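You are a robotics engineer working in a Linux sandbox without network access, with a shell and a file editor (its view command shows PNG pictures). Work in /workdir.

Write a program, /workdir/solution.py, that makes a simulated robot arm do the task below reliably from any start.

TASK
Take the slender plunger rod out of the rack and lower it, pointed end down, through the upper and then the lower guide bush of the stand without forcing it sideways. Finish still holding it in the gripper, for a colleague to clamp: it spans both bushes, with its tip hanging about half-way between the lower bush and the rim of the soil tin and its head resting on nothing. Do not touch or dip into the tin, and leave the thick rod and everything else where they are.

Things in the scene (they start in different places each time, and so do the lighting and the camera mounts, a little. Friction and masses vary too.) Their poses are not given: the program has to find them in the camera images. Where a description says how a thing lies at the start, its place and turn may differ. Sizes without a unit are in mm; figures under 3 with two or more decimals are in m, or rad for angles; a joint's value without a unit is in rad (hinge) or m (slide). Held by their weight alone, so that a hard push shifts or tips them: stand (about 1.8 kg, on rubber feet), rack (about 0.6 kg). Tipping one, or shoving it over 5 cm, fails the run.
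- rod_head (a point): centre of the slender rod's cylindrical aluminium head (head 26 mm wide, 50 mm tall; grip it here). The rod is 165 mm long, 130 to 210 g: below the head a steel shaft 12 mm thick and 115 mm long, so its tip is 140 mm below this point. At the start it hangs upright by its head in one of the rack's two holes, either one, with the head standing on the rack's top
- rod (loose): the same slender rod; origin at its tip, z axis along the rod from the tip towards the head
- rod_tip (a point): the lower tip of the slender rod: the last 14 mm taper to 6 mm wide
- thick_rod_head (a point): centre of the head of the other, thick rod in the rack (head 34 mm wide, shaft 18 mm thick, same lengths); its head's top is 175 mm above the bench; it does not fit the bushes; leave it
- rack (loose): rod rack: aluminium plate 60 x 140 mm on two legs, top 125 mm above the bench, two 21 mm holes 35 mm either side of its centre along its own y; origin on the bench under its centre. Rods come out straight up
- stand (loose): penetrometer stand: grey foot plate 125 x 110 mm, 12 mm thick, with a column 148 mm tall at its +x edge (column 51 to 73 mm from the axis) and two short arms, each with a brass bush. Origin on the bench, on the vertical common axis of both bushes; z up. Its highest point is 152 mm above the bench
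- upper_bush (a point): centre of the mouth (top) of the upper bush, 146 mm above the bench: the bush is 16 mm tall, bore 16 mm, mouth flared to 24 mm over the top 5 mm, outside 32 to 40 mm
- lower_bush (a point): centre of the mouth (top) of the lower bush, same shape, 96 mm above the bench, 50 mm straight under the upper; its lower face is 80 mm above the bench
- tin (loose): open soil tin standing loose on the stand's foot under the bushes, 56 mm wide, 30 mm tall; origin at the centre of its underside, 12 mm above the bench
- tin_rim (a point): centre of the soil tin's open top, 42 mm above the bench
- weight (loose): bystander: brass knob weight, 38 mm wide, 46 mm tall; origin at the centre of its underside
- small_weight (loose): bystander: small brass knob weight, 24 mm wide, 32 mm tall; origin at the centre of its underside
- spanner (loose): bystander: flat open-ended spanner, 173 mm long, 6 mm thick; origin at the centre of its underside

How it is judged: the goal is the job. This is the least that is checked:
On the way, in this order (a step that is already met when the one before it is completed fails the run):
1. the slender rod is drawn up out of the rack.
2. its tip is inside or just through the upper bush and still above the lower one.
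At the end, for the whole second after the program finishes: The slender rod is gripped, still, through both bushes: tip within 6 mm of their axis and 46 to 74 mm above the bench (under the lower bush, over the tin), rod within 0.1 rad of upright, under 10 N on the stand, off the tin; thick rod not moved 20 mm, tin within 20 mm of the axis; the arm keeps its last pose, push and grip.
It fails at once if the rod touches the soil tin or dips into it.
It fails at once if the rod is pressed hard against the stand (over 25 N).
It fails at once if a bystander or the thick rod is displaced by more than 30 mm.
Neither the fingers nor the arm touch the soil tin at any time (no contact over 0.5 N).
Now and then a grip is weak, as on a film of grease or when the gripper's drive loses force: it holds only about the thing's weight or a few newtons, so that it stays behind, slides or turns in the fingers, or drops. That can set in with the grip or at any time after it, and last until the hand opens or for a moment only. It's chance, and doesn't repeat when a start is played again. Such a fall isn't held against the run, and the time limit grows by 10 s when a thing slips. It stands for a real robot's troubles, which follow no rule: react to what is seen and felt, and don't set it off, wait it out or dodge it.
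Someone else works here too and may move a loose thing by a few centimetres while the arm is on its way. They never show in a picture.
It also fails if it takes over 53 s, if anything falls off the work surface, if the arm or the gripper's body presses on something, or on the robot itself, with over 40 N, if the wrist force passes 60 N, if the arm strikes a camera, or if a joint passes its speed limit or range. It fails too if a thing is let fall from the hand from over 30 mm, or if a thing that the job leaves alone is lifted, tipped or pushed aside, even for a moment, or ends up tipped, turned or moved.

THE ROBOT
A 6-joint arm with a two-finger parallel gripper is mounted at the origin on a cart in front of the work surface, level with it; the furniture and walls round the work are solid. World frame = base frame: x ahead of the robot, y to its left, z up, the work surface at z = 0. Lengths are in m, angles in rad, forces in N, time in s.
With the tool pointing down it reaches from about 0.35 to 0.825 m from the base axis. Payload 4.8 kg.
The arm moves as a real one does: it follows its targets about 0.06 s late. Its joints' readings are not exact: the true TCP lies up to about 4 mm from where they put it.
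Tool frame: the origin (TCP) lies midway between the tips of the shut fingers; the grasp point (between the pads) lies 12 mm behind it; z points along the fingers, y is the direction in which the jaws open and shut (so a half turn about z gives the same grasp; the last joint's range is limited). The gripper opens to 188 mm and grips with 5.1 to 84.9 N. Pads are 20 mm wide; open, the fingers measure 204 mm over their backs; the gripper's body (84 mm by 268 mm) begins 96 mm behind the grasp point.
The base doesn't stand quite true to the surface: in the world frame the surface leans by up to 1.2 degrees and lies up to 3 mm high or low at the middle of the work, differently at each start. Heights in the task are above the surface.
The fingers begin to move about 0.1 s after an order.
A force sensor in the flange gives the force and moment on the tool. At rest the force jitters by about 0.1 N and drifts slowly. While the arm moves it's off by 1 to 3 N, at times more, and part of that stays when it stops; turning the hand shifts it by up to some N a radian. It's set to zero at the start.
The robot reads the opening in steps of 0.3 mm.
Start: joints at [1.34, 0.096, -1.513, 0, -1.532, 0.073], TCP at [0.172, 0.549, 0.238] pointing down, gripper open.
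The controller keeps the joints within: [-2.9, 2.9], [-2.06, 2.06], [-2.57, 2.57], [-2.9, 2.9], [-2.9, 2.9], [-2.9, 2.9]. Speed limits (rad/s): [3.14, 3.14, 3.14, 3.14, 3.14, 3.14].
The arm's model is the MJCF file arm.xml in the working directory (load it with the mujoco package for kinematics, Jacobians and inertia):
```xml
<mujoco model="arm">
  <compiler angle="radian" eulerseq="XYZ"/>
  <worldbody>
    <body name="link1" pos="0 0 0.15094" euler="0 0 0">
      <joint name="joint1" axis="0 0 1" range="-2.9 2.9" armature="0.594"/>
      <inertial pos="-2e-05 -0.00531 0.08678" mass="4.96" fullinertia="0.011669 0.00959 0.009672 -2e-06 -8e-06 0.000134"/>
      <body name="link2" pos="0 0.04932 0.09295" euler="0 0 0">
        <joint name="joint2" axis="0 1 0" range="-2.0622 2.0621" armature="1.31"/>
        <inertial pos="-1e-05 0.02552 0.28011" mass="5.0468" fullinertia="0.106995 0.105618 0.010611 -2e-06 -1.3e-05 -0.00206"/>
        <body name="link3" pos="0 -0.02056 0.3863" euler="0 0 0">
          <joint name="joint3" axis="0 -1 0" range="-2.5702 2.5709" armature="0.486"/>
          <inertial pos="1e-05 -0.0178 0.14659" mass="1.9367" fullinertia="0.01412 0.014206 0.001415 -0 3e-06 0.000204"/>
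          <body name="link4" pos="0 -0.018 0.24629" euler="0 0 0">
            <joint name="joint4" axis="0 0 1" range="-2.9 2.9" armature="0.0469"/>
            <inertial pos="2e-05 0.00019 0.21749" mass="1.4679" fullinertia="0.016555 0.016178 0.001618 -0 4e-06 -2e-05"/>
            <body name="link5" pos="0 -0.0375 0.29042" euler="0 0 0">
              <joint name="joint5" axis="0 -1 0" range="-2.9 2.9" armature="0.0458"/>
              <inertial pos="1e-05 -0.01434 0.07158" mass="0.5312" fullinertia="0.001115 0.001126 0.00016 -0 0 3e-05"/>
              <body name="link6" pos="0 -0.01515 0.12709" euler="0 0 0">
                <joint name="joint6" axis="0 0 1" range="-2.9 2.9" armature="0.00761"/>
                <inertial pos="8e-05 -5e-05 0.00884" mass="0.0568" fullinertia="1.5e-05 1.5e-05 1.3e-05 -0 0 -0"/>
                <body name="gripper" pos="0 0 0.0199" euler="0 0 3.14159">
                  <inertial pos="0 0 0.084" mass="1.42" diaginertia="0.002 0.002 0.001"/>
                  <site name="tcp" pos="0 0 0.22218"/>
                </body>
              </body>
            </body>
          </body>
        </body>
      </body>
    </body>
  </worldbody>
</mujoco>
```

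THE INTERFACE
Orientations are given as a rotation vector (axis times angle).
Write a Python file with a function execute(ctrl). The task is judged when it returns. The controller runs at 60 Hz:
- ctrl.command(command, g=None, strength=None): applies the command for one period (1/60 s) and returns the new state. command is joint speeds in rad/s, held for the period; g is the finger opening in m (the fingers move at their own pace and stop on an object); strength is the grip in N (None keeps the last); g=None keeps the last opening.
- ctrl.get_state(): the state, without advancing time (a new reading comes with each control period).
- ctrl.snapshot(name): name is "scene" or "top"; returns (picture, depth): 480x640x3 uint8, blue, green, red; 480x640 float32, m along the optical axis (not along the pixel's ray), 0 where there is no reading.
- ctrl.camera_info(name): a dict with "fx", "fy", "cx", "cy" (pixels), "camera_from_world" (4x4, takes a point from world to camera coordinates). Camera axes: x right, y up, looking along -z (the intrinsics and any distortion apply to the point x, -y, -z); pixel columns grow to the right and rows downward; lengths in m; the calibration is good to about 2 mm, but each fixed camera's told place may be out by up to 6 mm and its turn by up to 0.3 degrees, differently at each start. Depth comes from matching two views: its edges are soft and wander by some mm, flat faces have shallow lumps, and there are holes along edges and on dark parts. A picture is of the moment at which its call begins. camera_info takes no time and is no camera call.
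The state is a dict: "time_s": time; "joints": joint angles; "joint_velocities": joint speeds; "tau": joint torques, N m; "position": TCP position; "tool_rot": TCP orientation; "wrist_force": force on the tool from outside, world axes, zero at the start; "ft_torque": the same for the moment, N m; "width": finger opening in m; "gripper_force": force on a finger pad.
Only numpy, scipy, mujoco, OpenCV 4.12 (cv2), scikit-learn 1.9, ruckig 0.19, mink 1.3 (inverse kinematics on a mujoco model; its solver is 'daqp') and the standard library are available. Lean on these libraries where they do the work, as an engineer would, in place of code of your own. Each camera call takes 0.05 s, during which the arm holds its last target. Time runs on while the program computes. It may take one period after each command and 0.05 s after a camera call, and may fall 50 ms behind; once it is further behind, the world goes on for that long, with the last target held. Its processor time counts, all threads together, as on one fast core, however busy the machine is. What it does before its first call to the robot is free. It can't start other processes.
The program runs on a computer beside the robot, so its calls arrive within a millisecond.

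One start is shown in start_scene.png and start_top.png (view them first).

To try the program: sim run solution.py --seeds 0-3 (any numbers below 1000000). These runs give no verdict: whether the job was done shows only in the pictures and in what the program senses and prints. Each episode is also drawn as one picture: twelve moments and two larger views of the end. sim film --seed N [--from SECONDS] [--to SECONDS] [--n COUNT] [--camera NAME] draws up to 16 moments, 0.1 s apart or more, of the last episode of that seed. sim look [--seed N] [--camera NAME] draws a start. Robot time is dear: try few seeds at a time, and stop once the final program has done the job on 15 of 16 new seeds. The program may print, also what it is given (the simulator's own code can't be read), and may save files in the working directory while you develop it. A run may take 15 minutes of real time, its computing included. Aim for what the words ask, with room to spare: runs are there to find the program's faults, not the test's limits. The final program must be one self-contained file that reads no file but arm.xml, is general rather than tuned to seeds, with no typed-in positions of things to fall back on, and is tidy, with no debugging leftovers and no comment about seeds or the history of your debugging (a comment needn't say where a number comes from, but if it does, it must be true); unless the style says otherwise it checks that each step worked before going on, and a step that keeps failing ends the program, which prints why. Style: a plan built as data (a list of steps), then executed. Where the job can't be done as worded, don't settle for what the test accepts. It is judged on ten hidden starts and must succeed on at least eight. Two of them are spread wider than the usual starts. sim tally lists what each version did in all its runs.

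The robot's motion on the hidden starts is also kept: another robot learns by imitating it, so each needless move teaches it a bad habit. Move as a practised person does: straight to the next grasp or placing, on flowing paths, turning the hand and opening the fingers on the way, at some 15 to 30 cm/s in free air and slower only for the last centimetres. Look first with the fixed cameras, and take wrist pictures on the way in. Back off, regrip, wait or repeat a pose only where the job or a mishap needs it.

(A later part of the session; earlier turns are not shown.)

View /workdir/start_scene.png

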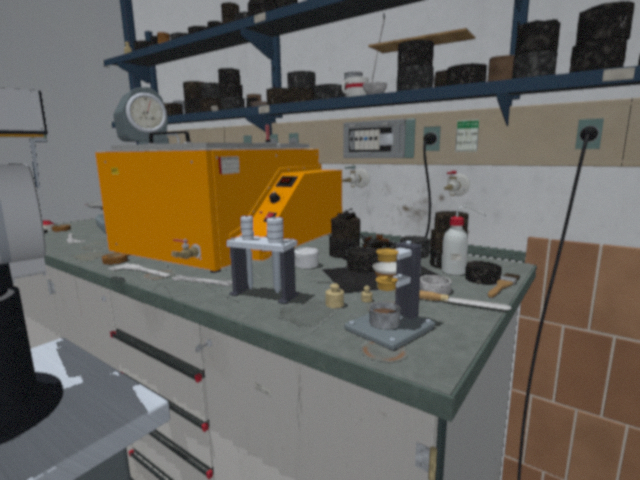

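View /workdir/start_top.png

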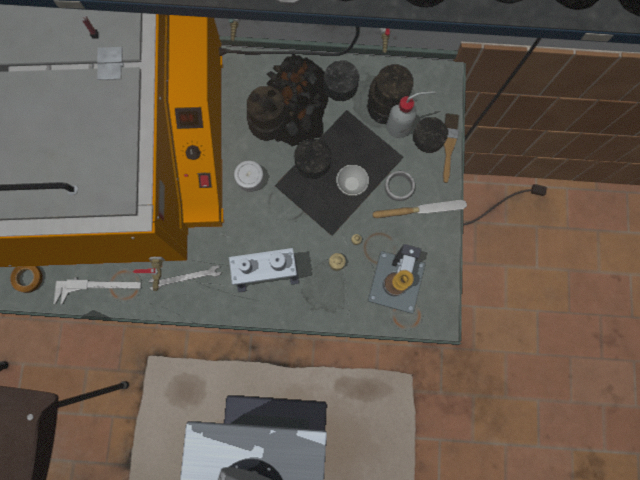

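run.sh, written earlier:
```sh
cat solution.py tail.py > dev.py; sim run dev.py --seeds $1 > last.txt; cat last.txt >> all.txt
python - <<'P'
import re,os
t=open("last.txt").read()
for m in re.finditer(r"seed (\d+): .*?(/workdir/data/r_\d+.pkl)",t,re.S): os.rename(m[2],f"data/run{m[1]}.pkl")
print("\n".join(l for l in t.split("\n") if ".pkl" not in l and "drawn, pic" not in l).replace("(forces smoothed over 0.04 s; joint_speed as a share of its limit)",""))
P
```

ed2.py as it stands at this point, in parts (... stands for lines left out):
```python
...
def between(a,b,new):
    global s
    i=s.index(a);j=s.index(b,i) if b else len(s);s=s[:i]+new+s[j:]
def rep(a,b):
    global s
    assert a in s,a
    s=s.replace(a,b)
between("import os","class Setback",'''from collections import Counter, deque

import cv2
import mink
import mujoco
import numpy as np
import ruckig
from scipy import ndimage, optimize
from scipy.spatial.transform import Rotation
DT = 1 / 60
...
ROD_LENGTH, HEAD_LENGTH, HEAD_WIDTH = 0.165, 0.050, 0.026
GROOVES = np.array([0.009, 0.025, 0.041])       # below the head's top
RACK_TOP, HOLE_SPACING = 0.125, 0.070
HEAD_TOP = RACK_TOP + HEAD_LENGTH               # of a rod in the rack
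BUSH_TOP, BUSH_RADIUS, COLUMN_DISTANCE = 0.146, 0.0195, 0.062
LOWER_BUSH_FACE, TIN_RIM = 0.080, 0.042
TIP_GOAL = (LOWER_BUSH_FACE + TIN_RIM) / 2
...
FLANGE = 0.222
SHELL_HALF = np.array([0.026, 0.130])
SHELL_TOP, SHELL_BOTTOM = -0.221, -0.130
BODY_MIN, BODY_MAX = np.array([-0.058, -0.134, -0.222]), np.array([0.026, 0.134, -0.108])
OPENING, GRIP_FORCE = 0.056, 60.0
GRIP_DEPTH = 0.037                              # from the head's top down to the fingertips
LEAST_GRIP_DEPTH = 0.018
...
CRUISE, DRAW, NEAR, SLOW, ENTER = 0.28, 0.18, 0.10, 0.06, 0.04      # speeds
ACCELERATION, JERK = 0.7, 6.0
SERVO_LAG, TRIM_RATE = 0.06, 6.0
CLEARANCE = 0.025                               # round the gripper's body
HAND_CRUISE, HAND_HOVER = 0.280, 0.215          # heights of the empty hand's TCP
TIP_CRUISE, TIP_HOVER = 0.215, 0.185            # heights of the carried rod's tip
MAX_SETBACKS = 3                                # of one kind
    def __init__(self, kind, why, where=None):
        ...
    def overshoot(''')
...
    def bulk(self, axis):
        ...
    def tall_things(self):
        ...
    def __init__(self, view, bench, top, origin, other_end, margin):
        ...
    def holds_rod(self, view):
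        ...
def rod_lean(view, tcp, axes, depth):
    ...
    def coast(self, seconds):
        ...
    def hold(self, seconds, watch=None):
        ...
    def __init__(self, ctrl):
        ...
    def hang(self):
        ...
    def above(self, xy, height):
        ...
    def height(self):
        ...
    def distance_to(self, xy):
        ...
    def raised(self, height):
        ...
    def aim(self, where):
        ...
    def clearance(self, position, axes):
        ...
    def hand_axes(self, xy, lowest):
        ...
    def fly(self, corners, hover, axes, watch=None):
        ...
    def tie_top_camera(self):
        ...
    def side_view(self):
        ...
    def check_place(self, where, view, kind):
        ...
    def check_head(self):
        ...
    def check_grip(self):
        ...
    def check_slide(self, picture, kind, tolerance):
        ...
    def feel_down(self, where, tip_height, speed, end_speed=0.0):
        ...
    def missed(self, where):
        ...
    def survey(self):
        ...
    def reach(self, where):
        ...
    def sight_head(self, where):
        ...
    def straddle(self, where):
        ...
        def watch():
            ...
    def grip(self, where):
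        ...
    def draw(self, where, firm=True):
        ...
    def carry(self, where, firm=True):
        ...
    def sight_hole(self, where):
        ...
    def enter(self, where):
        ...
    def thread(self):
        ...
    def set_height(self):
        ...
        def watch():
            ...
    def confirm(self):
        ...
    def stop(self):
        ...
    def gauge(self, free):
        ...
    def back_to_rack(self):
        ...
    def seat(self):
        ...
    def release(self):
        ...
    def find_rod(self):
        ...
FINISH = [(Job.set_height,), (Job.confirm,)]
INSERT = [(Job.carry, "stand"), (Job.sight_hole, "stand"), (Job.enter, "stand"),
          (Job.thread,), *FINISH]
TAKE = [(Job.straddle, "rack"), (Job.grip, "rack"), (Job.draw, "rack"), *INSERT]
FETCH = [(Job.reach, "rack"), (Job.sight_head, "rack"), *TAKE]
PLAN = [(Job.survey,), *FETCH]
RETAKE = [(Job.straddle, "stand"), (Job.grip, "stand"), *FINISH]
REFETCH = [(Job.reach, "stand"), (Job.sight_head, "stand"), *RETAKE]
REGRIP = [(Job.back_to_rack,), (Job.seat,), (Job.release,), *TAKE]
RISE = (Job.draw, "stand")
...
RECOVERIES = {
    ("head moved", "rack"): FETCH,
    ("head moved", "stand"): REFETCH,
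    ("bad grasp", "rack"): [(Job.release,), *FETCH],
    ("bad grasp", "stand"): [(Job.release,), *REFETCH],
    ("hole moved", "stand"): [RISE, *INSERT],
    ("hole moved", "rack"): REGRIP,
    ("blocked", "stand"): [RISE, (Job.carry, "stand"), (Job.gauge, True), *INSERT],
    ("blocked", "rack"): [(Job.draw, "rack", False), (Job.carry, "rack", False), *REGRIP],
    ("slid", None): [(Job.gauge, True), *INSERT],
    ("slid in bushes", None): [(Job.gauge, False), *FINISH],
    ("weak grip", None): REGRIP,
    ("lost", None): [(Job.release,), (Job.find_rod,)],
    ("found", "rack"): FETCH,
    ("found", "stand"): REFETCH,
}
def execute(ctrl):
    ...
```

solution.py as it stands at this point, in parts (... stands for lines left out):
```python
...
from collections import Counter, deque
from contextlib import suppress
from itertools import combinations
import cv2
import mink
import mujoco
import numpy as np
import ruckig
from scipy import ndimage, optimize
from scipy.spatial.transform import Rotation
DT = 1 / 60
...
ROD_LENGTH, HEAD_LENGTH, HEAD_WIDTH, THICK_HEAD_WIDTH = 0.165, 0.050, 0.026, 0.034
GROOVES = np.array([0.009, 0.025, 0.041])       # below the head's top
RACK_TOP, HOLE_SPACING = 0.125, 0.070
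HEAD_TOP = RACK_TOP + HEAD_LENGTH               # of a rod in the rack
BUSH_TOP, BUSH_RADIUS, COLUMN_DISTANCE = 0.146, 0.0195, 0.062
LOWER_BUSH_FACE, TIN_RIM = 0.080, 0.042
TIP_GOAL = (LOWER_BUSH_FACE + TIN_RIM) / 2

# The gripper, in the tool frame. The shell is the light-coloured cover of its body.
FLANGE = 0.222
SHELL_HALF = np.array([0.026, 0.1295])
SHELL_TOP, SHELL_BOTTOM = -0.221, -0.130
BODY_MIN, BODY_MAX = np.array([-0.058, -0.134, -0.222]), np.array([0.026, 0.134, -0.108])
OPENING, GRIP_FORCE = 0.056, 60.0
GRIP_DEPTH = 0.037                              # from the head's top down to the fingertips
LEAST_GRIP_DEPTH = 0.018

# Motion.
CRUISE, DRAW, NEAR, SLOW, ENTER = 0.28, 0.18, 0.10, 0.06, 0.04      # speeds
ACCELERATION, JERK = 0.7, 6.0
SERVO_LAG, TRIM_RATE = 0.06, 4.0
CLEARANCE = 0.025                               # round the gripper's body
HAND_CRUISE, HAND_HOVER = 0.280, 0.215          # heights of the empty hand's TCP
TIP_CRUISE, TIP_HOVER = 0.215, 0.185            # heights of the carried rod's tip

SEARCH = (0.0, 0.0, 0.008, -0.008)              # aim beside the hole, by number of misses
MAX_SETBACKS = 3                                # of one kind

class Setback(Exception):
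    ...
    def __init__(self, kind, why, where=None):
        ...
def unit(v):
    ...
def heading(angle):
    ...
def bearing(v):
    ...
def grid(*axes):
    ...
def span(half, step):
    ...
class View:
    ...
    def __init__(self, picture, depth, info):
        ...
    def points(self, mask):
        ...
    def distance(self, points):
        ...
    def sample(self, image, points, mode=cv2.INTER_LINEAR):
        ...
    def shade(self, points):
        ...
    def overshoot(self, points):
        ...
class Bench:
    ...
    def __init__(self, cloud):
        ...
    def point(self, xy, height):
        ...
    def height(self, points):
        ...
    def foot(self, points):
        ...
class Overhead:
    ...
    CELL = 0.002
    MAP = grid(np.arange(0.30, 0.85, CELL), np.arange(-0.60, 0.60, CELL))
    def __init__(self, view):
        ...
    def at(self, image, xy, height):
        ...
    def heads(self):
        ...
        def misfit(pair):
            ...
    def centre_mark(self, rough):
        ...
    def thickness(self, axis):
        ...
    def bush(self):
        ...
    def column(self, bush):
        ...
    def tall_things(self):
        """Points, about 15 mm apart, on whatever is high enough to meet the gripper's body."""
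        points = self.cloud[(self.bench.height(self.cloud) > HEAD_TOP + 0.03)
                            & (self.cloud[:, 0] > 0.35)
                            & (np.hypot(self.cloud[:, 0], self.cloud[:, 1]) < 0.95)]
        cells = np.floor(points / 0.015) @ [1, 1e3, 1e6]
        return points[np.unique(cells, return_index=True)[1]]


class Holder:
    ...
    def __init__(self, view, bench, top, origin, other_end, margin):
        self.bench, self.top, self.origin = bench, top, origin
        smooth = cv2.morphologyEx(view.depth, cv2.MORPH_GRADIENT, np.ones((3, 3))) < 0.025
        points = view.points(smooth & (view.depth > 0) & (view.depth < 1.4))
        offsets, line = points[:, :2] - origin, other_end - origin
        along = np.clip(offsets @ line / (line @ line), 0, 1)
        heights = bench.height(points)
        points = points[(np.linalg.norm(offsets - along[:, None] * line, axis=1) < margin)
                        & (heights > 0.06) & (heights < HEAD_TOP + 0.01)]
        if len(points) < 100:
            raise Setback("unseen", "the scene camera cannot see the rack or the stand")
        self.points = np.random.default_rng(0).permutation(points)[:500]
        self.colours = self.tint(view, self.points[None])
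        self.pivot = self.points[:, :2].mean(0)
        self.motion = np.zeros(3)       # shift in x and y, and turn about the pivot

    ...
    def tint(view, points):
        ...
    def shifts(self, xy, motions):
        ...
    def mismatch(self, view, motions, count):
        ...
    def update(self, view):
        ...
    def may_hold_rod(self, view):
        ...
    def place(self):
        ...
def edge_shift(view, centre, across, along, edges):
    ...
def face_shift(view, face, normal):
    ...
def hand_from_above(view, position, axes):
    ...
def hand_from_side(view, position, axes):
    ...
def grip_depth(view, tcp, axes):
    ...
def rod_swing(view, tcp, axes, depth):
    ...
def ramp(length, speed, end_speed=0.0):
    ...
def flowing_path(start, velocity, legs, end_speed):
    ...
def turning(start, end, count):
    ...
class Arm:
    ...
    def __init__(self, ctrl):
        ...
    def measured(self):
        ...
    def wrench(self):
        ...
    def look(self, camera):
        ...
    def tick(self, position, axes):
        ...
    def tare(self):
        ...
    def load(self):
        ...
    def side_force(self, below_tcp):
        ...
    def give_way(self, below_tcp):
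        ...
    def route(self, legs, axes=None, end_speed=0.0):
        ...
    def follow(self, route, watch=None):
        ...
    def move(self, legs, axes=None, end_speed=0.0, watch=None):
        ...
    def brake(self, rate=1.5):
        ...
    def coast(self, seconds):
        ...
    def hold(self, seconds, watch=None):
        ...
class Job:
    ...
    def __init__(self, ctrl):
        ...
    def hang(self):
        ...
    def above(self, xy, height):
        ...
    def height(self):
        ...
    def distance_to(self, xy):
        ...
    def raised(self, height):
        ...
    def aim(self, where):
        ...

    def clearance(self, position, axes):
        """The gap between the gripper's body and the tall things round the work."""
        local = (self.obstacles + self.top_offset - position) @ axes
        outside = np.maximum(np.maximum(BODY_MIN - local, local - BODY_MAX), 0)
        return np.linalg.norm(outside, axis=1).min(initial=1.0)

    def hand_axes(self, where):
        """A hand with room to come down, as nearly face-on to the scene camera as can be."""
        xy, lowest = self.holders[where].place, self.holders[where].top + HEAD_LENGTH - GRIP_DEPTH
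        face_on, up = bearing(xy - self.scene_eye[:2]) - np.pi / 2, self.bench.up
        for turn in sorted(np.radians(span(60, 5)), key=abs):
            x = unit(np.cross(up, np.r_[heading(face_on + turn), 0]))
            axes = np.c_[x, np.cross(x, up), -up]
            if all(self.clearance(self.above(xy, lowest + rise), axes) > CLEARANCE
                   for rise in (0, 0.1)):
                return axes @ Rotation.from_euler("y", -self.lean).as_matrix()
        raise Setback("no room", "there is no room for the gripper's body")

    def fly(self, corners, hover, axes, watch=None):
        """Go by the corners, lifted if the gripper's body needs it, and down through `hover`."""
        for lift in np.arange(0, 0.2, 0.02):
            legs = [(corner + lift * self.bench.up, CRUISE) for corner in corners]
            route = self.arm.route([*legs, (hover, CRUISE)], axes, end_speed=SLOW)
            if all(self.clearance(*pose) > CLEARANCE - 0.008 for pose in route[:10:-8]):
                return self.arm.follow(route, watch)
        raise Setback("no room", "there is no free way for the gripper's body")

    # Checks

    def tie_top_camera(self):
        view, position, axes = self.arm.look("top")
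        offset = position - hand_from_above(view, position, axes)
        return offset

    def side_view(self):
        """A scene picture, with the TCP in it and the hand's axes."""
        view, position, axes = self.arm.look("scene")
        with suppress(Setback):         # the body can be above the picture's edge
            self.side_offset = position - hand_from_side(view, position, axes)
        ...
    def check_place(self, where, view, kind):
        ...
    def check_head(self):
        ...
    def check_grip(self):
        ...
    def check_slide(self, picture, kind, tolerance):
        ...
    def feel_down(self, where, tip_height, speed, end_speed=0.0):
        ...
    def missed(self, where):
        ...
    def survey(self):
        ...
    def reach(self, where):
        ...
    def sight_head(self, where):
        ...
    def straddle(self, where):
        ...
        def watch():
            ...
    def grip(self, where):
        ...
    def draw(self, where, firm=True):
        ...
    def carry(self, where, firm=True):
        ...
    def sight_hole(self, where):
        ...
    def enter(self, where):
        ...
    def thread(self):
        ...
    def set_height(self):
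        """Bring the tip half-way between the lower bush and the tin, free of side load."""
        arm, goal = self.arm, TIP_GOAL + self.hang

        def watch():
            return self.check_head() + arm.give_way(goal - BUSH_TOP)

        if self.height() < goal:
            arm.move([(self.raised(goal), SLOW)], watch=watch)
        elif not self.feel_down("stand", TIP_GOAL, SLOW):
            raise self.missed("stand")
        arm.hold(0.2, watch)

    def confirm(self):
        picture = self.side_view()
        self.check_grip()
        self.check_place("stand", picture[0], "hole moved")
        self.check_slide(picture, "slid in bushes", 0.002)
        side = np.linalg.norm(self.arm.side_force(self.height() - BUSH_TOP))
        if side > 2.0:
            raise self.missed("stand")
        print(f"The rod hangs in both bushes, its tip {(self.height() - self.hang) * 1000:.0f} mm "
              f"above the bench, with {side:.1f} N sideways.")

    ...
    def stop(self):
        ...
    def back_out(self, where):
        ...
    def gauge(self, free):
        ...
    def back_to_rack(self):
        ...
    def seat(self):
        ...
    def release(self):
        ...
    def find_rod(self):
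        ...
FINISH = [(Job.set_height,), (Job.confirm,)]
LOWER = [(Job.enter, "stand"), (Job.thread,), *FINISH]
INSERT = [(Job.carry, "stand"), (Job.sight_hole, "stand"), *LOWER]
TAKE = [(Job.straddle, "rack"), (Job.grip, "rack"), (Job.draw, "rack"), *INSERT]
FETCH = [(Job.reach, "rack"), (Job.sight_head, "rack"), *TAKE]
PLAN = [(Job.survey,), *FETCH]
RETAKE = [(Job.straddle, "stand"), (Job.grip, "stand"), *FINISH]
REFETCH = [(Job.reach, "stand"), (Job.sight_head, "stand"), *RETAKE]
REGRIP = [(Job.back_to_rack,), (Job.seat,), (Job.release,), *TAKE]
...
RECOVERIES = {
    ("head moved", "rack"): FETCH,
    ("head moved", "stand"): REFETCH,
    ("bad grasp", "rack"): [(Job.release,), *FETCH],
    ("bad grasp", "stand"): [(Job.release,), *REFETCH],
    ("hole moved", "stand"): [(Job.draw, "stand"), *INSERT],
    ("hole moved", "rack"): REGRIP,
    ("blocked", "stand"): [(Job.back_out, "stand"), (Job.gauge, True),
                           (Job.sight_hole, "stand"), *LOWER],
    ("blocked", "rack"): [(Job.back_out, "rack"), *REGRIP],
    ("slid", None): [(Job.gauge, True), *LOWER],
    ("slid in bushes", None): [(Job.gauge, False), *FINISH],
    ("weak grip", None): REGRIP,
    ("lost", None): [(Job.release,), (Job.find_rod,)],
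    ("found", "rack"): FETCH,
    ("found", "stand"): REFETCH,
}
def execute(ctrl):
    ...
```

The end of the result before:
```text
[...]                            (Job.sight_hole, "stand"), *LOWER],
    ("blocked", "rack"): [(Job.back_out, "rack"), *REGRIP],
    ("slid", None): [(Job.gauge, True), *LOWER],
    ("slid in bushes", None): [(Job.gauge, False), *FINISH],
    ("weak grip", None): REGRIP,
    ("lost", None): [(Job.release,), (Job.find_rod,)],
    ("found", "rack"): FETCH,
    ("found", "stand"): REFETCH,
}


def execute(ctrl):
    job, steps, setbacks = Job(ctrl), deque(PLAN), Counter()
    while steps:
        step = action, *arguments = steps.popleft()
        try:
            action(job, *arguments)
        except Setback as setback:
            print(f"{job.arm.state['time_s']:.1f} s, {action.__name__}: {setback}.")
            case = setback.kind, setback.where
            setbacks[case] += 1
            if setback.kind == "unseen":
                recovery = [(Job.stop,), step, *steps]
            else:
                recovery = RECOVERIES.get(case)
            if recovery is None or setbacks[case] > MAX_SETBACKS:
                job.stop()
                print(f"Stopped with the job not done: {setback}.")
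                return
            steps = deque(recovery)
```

```bash
cd /workdir; cat > ed9.py <<'E'
exec(open("ed2.py").read().split('between("import os"')[0])
between("BODY_MIN, BODY_MAX","OPENING, GRIP",'''HAND_BOXES = np.array([[[-0.058, -0.134, -0.222], [0.026, 0.134, -0.108]],      # the body
                       [[-0.030, -0.060, -0.108], [0.030, 0.060, 0.010]]])      # round the fingers
''')
between('        """The gap between the gripper','    def hand_axes','''        """The gap between the hand and the tall things round the work."""
        local = (self.obstacles + self.top_offset - position) @ axes
        return min(np.linalg.norm(local - local.clip(*box), axis=1).min(initial=1.0)
                   for box in HAND_BOXES)

''')
rep("route[:10:-8]","route[:10:-5]");rep("# round the gripper's body","# round the hand")
rep("lifted if the gripper's body needs it","lifted if the hand needs the room");rep("no room for the gripper's body","no room for the hand");rep("no free way for the gripper's body","no free way for the hand")
rep("high enough to meet the gripper's body","high enough to be in the hand's way")
rep("len(points) < 100","len(points) < 50")
rep('''    def tie_top_camera(self):
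        view, position, axes = self.arm.look("top")
        offset = position - hand_from_above(view, position, axes)
        return offset
''','''    def tie_top_camera(self):
        """The offset from where the top camera sees the hand to where the arm reports it."""
        view, position, axes = self.arm.look("top")
        return position - hand_from_above(view, position, axes)
''')
rep('''        arm.hold(0.2, watch)
''','''        for _ in range(8):
            arm.hold(0.15, watch)
            if np.linalg.norm(arm.side_force(goal - BUSH_TOP)) < 0.8:
                break
''')
rep('''    def confirm(self):
''','''    def confirm(self):
        """Check that the rod is held, still and unloaded, on the axis of the bushes."""
''')
open("solution.py","w").write(s)
E
python ed9.py; awk 'length>100{print FILENAME": "FNR}' solution.py; cat > t13.py <<'E'
import pickle,numpy as np,solution as S,time
L=pickle.load(open("data/run12.pkl","rb"))
class C:
    def get_state(s):return L["pics"][0][2]
    def camera_info(s,n):return L["info"][n]
    def snapshot(s,n):return L["pics"][n=="scene"][3:]
for xy in [(.42,.1),(.5,.12),(.55,.1),(.6,.1),(.65,.05),(.65,-.1),(.55,.03),(.4,-.4),(.68,-.38)]:
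    j=S.Job(C());j.survey();j.holders["rack"].origin=np.array(xy);R=[];j.arm.follow=lambda r,w=None:R.extend(r);t=time.time()
    try:j.reach("rack")
    except S.Setback as e:print(xy,e);continue
    t=time.time()-t;P=np.array([r[0] for r in R]);q=[];err=0
    for p,a in R:
        j.arm.task.set_target(S.mink.SE3.from_rotation_and_translation(S.mink.SO3.from_matrix(a),p));v=S.mink.solve_ik(j.arm.joints,[j.arm.task],S.DT,"daqp",1e-8,limits=j.arm.limits);j.arm.joints.integrate_inplace(v,S.DT);q.append(j.arm.joints.q)
        err=max(err,np.linalg.norm(j.arm.task.compute_error(j.arm.joints)[:3]))
    print(xy,"T %.1f zmax %.3f clear %.3f plan %.0fms ikerr %.4f"%(len(R)/60,P[:,2].max(),min(j.clearance(*r) for r in R),t*1e3,err),np.abs(q).max(0).round(2))
E
OMP_NUM_THREADS=1 python t13.py
```

```text
(0.42, 0.1) T 2.5 zmax 0.280 clear 0.080 plan 9ms ikerr 0.0000 [1.34 0.33 1.93 0.01 1.63 0.59]
(0.5, 0.12) T 2.6 zmax 0.282 clear 0.022 plan 7ms ikerr 0.0000 [1.34 0.19 1.74 0.01 1.61 0.56]
(0.55, 0.1) T 3.1 zmax 0.363 clear 0.032 plan 16ms ikerr 0.0000 [1.34 0.13 1.62 0.01 1.76 0.59]
(0.6, 0.1) T 3.2 zmax 0.364 clear 0.019 plan 19ms ikerr 0.0000 [1.34 0.16 1.55 0.01 1.75 0.9 ]
(0.65, 0.05) T 3.5 zmax 0.365 clear 0.023 plan 20ms ikerr 0.0000 [1.34 0.28 1.56 0.01 1.77 0.61]
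(0.65, -0.1) T 3.5 zmax 0.286 clear 0.031 plan 7ms ikerr 0.0000 [1.34 0.28 1.74 0.   1.61 0.68]
(0.55, 0.03) T 3.0 zmax 0.283 clear 0.033 plan 6ms ikerr 0.0000 [1.34 0.21 1.74 0.01 1.61 0.64]
(0.4, -0.4) T 4.3 zmax 0.282 clear 0.067 plan 8ms ikerr 0.0000 [1.34 0.32 1.82 0.01 1.63 1.1 ]
(0.68, -0.38) T 4.5 zmax 0.287 clear 0.067 plan 9ms ikerr 0.0000 [1.34 0.65 1.82 0.01 1.71 0.74]
```

```bash
cd /workdir; sim run solution.py --seeds 100-107 | sed 's/(forces smoothed.*limit)//' | tee f1.txt
```

```text
seed 100: ran (13.36 s, 0.09 s of it while the program computed)
  peaks : {'wrist_N': 5.32, 'joint_speed': 0.2}
  printed:
    The rod hangs in both bushes, its tip 61 mm above the bench, with 0.1 N sideways.
seed 101: ran (11.61 s, 0.14 s of it while the program computed)
  peaks : {'wrist_N': 4.66, 'joint_speed': 0.2}
  printed:
    The rod hangs in both bushes, its tip 61 mm above the bench, with 0.0 N sideways.
seed 102: ran (12.79 s, 0.14 s of it while the program computed)
  peaks : {'wrist_N': 4.48, 'joint_speed': 0.21}
  printed:
    The rod hangs in both bushes, its tip 61 mm above the bench, with 0.0 N sideways.
seed 103: ran (11.58 s, 0.08 s of it while the program computed)
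  peaks : {'wrist_N': 4.2, 'joint_speed': 0.23}
  printed:
    The rod hangs in both bushes, its tip 61 mm above the bench, with 0.1 N sideways.
seed 104: ran (12.69 s, 0.06 s of it while the program computed)
  peaks : {'wrist_N': 4.9, 'joint_speed': 0.2}
  printed:
    The rod hangs in both bushes, its tip 62 mm above the bench, with 0.0 N sideways.
seed 105: ran (12.58 s, 0.07 s of it while the program computed)
  peaks : {'wrist_N': 4.13, 'joint_speed': 0.2}
  printed:
    The rod hangs in both bushes, its tip 61 mm above the bench, with 0.0 N sideways.
seed 106: ran (11.83 s, 0.07 s of it while the program computed)
  peaks : {'wrist_N': 4.15, 'joint_speed': 0.2}
  printed:
    The rod hangs in both bushes, its tip 61 mm above the bench, with 0.1 N sideways.
seed 107: ran (12.57 s, 0.14 s of it while the program computed)
  peaks : {'wrist_N': 4.06, 'joint_speed': 0.2}
  printed:
    The rod hangs in both bushes, its tip 62 mm above the bench, with 0.0 N sideways.
seed 100 drawn, picture: /workdir/pics/film_45_100.png
seed 101 drawn, picture: /workdir/pics/film_45_101.png
seed 102 drawn, picture: /workdir/pics/film_45_102.png
seed 103 drawn, picture: /workdir/pics/film_45_103.png
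seed 104 drawn, picture: /workdir/pics/film_45_104.png
seed 105 drawn, picture: /workdir/pics/film_45_105.png
seed 106 drawn, picture: /workdir/pics/film_45_106.png
seed 107 drawn, picture: /workdir/pics/film_45_107.png
8 run
```

```bash
cd /workdir; sim run solution.py --seeds 108-115 | sed 's/(forces smoothed.*limit)//' | grep -v drawn | tee f2.txt; cat > ends.py <<'E'
import cv2,glob,numpy as np
C=[]
for s in range(100,116):
    im=cv2.imread(sorted(glob.glob(f"pics/film_*_{s}.png"))[-1])
    c=cv2.resize(im[675+130:675+350,600+170:600+480],None,fx=1.6,fy=1.6,interpolation=cv2.INTER_CUBIC);c=cv2.convertScaleAbs(c,alpha=1.5);cv2.putText(c,str(s),(5,20),0,.7,(0,255,255),2);C.append(c)
cv2.imwrite("pics/E.png",np.vstack([np.hstack(C[i:i+4]) for i in range(0,16,4)]))
E
python ends.py
```

View /workdir/pics/E.png

```text
seed 108: ran (13.17 s, 0.13 s of it while the program computed)
  peaks : {'wrist_N': 4.95, 'joint_speed': 0.24}
  printed:
    The rod hangs in both bushes, its tip 61 mm above the bench, with 0.1 N sideways.
seed 109: ran (11.83 s, 0.15 s of it while the program computed)
  peaks : {'wrist_N': 4.13, 'joint_speed': 0.19}
  printed:
    The rod hangs in both bushes, its tip 61 mm above the bench, with 0.1 N sideways.
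seed 110: ran (11.67 s, 0.14 s of it while the program computed)
  peaks : {'wrist_N': 3.82, 'joint_speed': 0.2}
  printed:
    The rod hangs in both bushes, its tip 62 mm above the bench, with 0.1 N sideways.
seed 111: ran (12.4 s, 0.15 s of it while the program computed)
  peaks : {'wrist_N': 3.87, 'joint_speed': 0.2}
  printed:
    The rod hangs in both bushes, its tip 62 mm above the bench, with 0.0 N sideways.
seed 112: ran (13.27 s, 0.05 s of it while the program computed)
  peaks : {'wrist_N': 4.18, 'joint_speed': 0.21}
  printed:
    The rod hangs in both bushes, its tip 61 mm above the bench, with 0.0 N sideways.
seed 113: ran (11.65 s, 0.07 s of it while the program computed)
  peaks : {'wrist_N': 4.08, 'joint_speed': 0.21}
  printed:
    The rod hangs in both bushes, its tip 61 mm above the bench, with 0.0 N sideways.
seed 114: ran (11.67 s, 0.08 s of it while the program computed)
  peaks : {'wrist_N': 4.03, 'joint_speed': 0.2}
  printed:
    The rod hangs in both bushes, its tip 61 mm above the bench, with 0.1 N sideways.
seed 115: ran (11.9 s, 0.08 s of it while the program computed)
  peaks : {'wrist_N': 4.23, 'joint_speed': 0.19}
  printed:
    The rod hangs in both bushes, its tip 61 mm above the bench, with 0.0 N sideways.
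8 run
```

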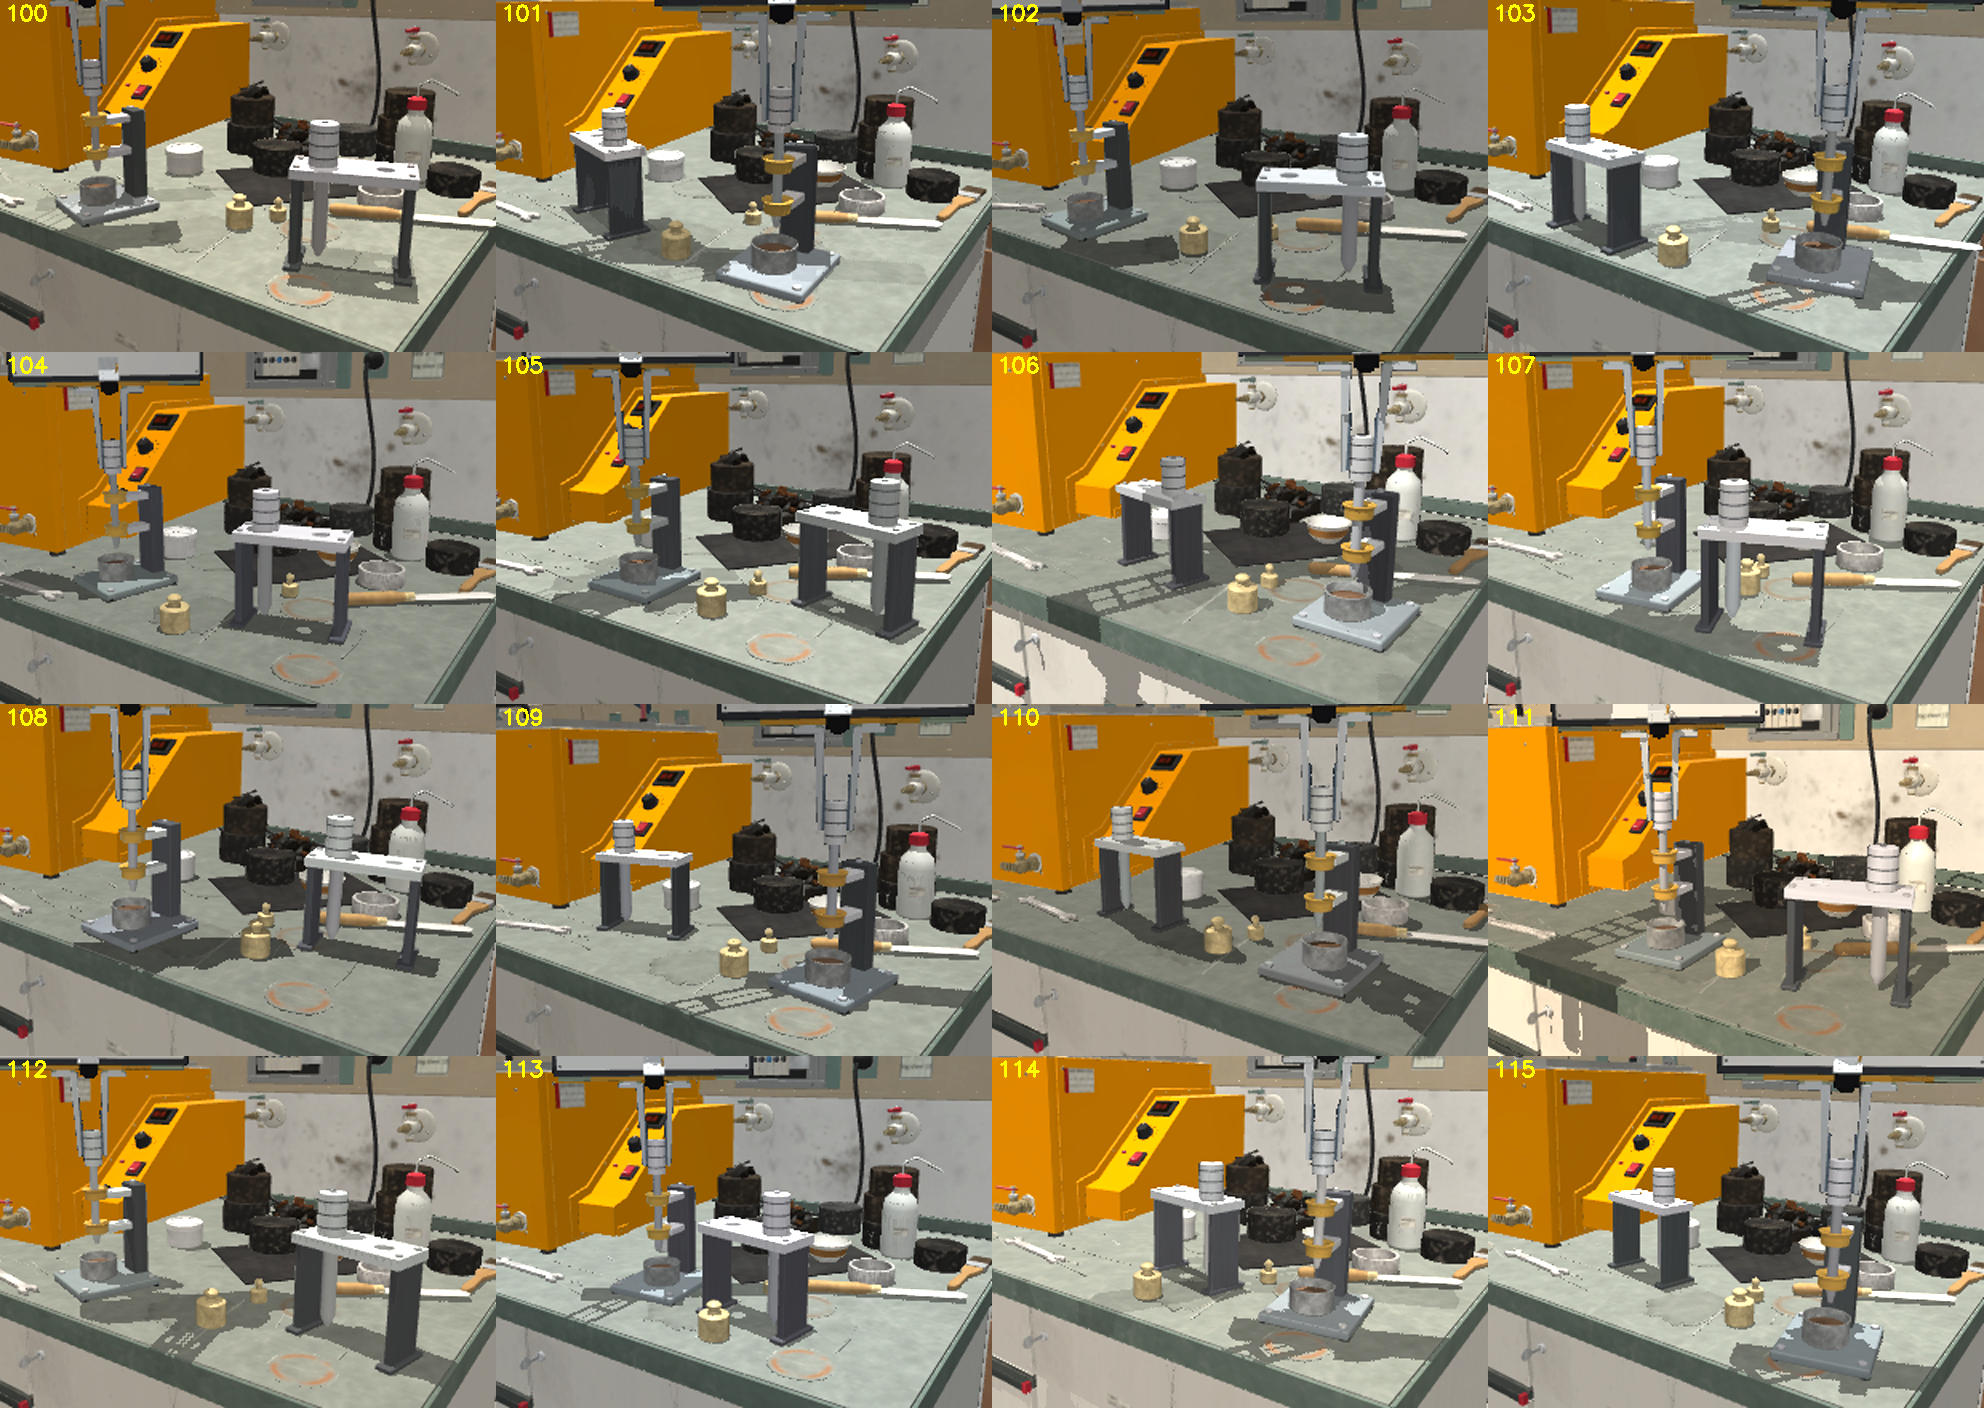

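```bash
cd /workdir; cat > t14.py <<'E'
import pickle,numpy as np,mujoco,solution as S
L=pickle.load(open("data/run20.pkl","rb"));P=L["pics"];M=mujoco.MjModel.from_xml_path("arm.xml");D=mujoco.MjData(M)
class C:
    def __init__(s):s.st=dict(P[0][2]);s.k=[0,1]
    def get_state(s):return s.st
    def camera_info(s,n):return L["info"][n]
    def snapshot(s,n):return P[s.k[n=="scene"]][3:]
    def command(s,v,g=None,strength=None):
        q=s.st["joints"]+v/60;D.qpos[:]=q;mujoco.mj_kinematics(M,D)
        s.st=dict(s.st,joints=q,time_s=s.st["time_s"]+1/60,position=D.site_xpos[0].copy(),tool_rot=S.Rotation.from_matrix(D.site_xmat[0].reshape(3,3)).as_rotvec(),width=g or .0254,gripper_force=0 if g else 60);return s.st
c=C();j=S.Job(c);j.survey();j.reach("rack");j.straddle("rack");j.grip("rack");j.draw("rack");j.carry("stand")
g=P[7];v=S.View(*g[3:],L["info"]["scene"]);R=S.Rotation.from_rotvec(g[2]["tool_rot"]).as_matrix()
j.side_view=lambda:(v,S.hand_from_side(v,g[2]["position"],R),R);j.sight_hole=lambda w:None
tilt=lambda:round(float(np.arccos(-j.arm.axes[:,2]@j.bench.up)),3)
j.gauge(True);print("gauge",j.depth,j.shift,j.lean)
j.enter("stand");print("entered, tilt",tilt());j.back_out("stand")
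for a,*x in S.REGRIP[:6]:a(j,*x);print(a.__name__,round(j.height(),3),"tilt",tilt())
E
python t14.py; sim tally solution.py; sim tally | tail -30; mkdir -p dev; mv ed*.py t*.py v*.py d1.py dev.py dev_solution.py drop_tail.py inj.py explore.py grab.py per.py pl.py plot.py ends.py run.sh *.txt data dev/; ls
```

```text
gauge 0.03800000000000009 0.0 -0.08827619391549484
entered, tilt 0.088
back_to_rack 0.236 tilt 0.088
seat 0.137 tilt 0.088
release 0.137 tilt 0.088
straddle 0.138 tilt 0.0
grip 0.138 tilt 0.0
draw 0.253 tilt 0.0
versions 1-1: 8 runs
version 2, explore.py: 4 runs, on seeds 0-3; peak wrist force 9 N, highest fall 0 mm, largest shift of a thing to be left alone 1 mm
version 3, dev.py: 4 runs, on seeds 0-3; peak wrist force 9 N, highest fall 0 mm, largest shift of a thing to be left alone 0 mm
version 4, dev.py: 10 runs, on seeds 4-13; peak wrist force 6 N, highest fall 0 mm, largest shift of a thing to be left alone 1 mm
version 5, dev.py: 4 runs, on seeds 0-3; peak wrist force 6 N, highest fall 186 mm, largest shift of a thing to be left alone 5 mm
version 6, dev.py: 1 runs, on seeds 14; peak wrist force 4 N, highest fall 0 mm, largest shift of a thing to be left alone 0 mm
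version 7, dev.py: 1 runs, on seeds 15; peak wrist force 8 N, highest fall 1 mm, largest shift of a thing to be left alone 1 mm
version 8, dev.py: 1 runs, on seeds 16; peak wrist force 8 N, highest fall 0 mm, largest shift of a thing to be left alone 0 mm
version 9, dev.py: 1 runs, on seeds 17; peak wrist force 4 N, highest fall 0 mm, largest shift of a thing to be left alone 0 mm
version 10, dev.py: 1 runs, on seeds 18; peak wrist force 12 N, highest fall 2 mm, largest shift of a thing to be left alone 0 mm
version 11, dev.py: 1 runs, on seeds 19; peak wrist force 5 N, highest fall 46 mm, largest shift of a thing to be left alone 0 mm
version 12, dev.py: 1 runs, on seeds 20; peak wrist force 10 N, highest fall 0 mm, largest shift of a thing to be left alone 0 mm
version 13, solution.py as it stands: 16 runs, on seeds 100-115; peak wrist force 5 N, highest fall 0 mm, largest shift of a thing to be left alone 0 mm
versions 1-1: 8 runs
version 2, explore.py: 4 runs, on seeds 0-3; peak wrist force 9 N, highest fall 0 mm, largest shift of a thing to be left alone 1 mm
version 3, dev.py: 4 runs, on seeds 0-3; peak wrist force 9 N, highest fall 0 mm, largest shift of a thing to be left alone 0 mm
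version 4, dev.py: 10 runs, on seeds 4-13; peak wrist force 6 N, highest fall 0 mm, largest shift of a thing to be left alone 1 mm
version 5, dev.py: 4 runs, on seeds 0-3; peak wrist force 6 N, highest fall 186 mm, largest shift of a thing to be left alone 5 mm
version 6, dev.py: 1 runs, on seeds 14; peak wrist force 4 N, highest fall 0 mm, largest shift of a thing to be left alone 0 mm
version 7, dev.py: 1 runs, on seeds 15; peak wrist force 8 N, highest fall 1 mm, largest shift of a thing to be left alone 1 mm
version 8, dev.py: 1 runs, on seeds 16; peak wrist force 8 N, highest fall 0 mm, largest shift of a thing to be left alone 0 mm
version 9, dev.py: 1 runs, on seeds 17; peak wrist force 4 N, highest fall 0 mm, largest shift of a thing to be left alone 0 mm
version 10, dev.py: 1 runs, on seeds 18; peak wrist force 12 N, highest fall 2 mm, largest shift of a thing to be left alone 0 mm
version 11, dev.py: 1 runs, on seeds 19; peak wrist force 5 N, highest fall 46 mm, largest shift of a thing to be left alone 0 mm
version 12, dev.py: 1 runs, on seeds 20; peak wrist force 10 N, highest fall 0 mm, largest shift of a thing to be left alone 0 mm
version 13, solution.py as it stands: 16 runs, on seeds 100-115; peak wrist force 5 N, highest fall 0 mm, largest shift of a thing to be left alone 0 mm
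arm.xml
dev
pics
solution.py
start_scene.png
start_top.png
```

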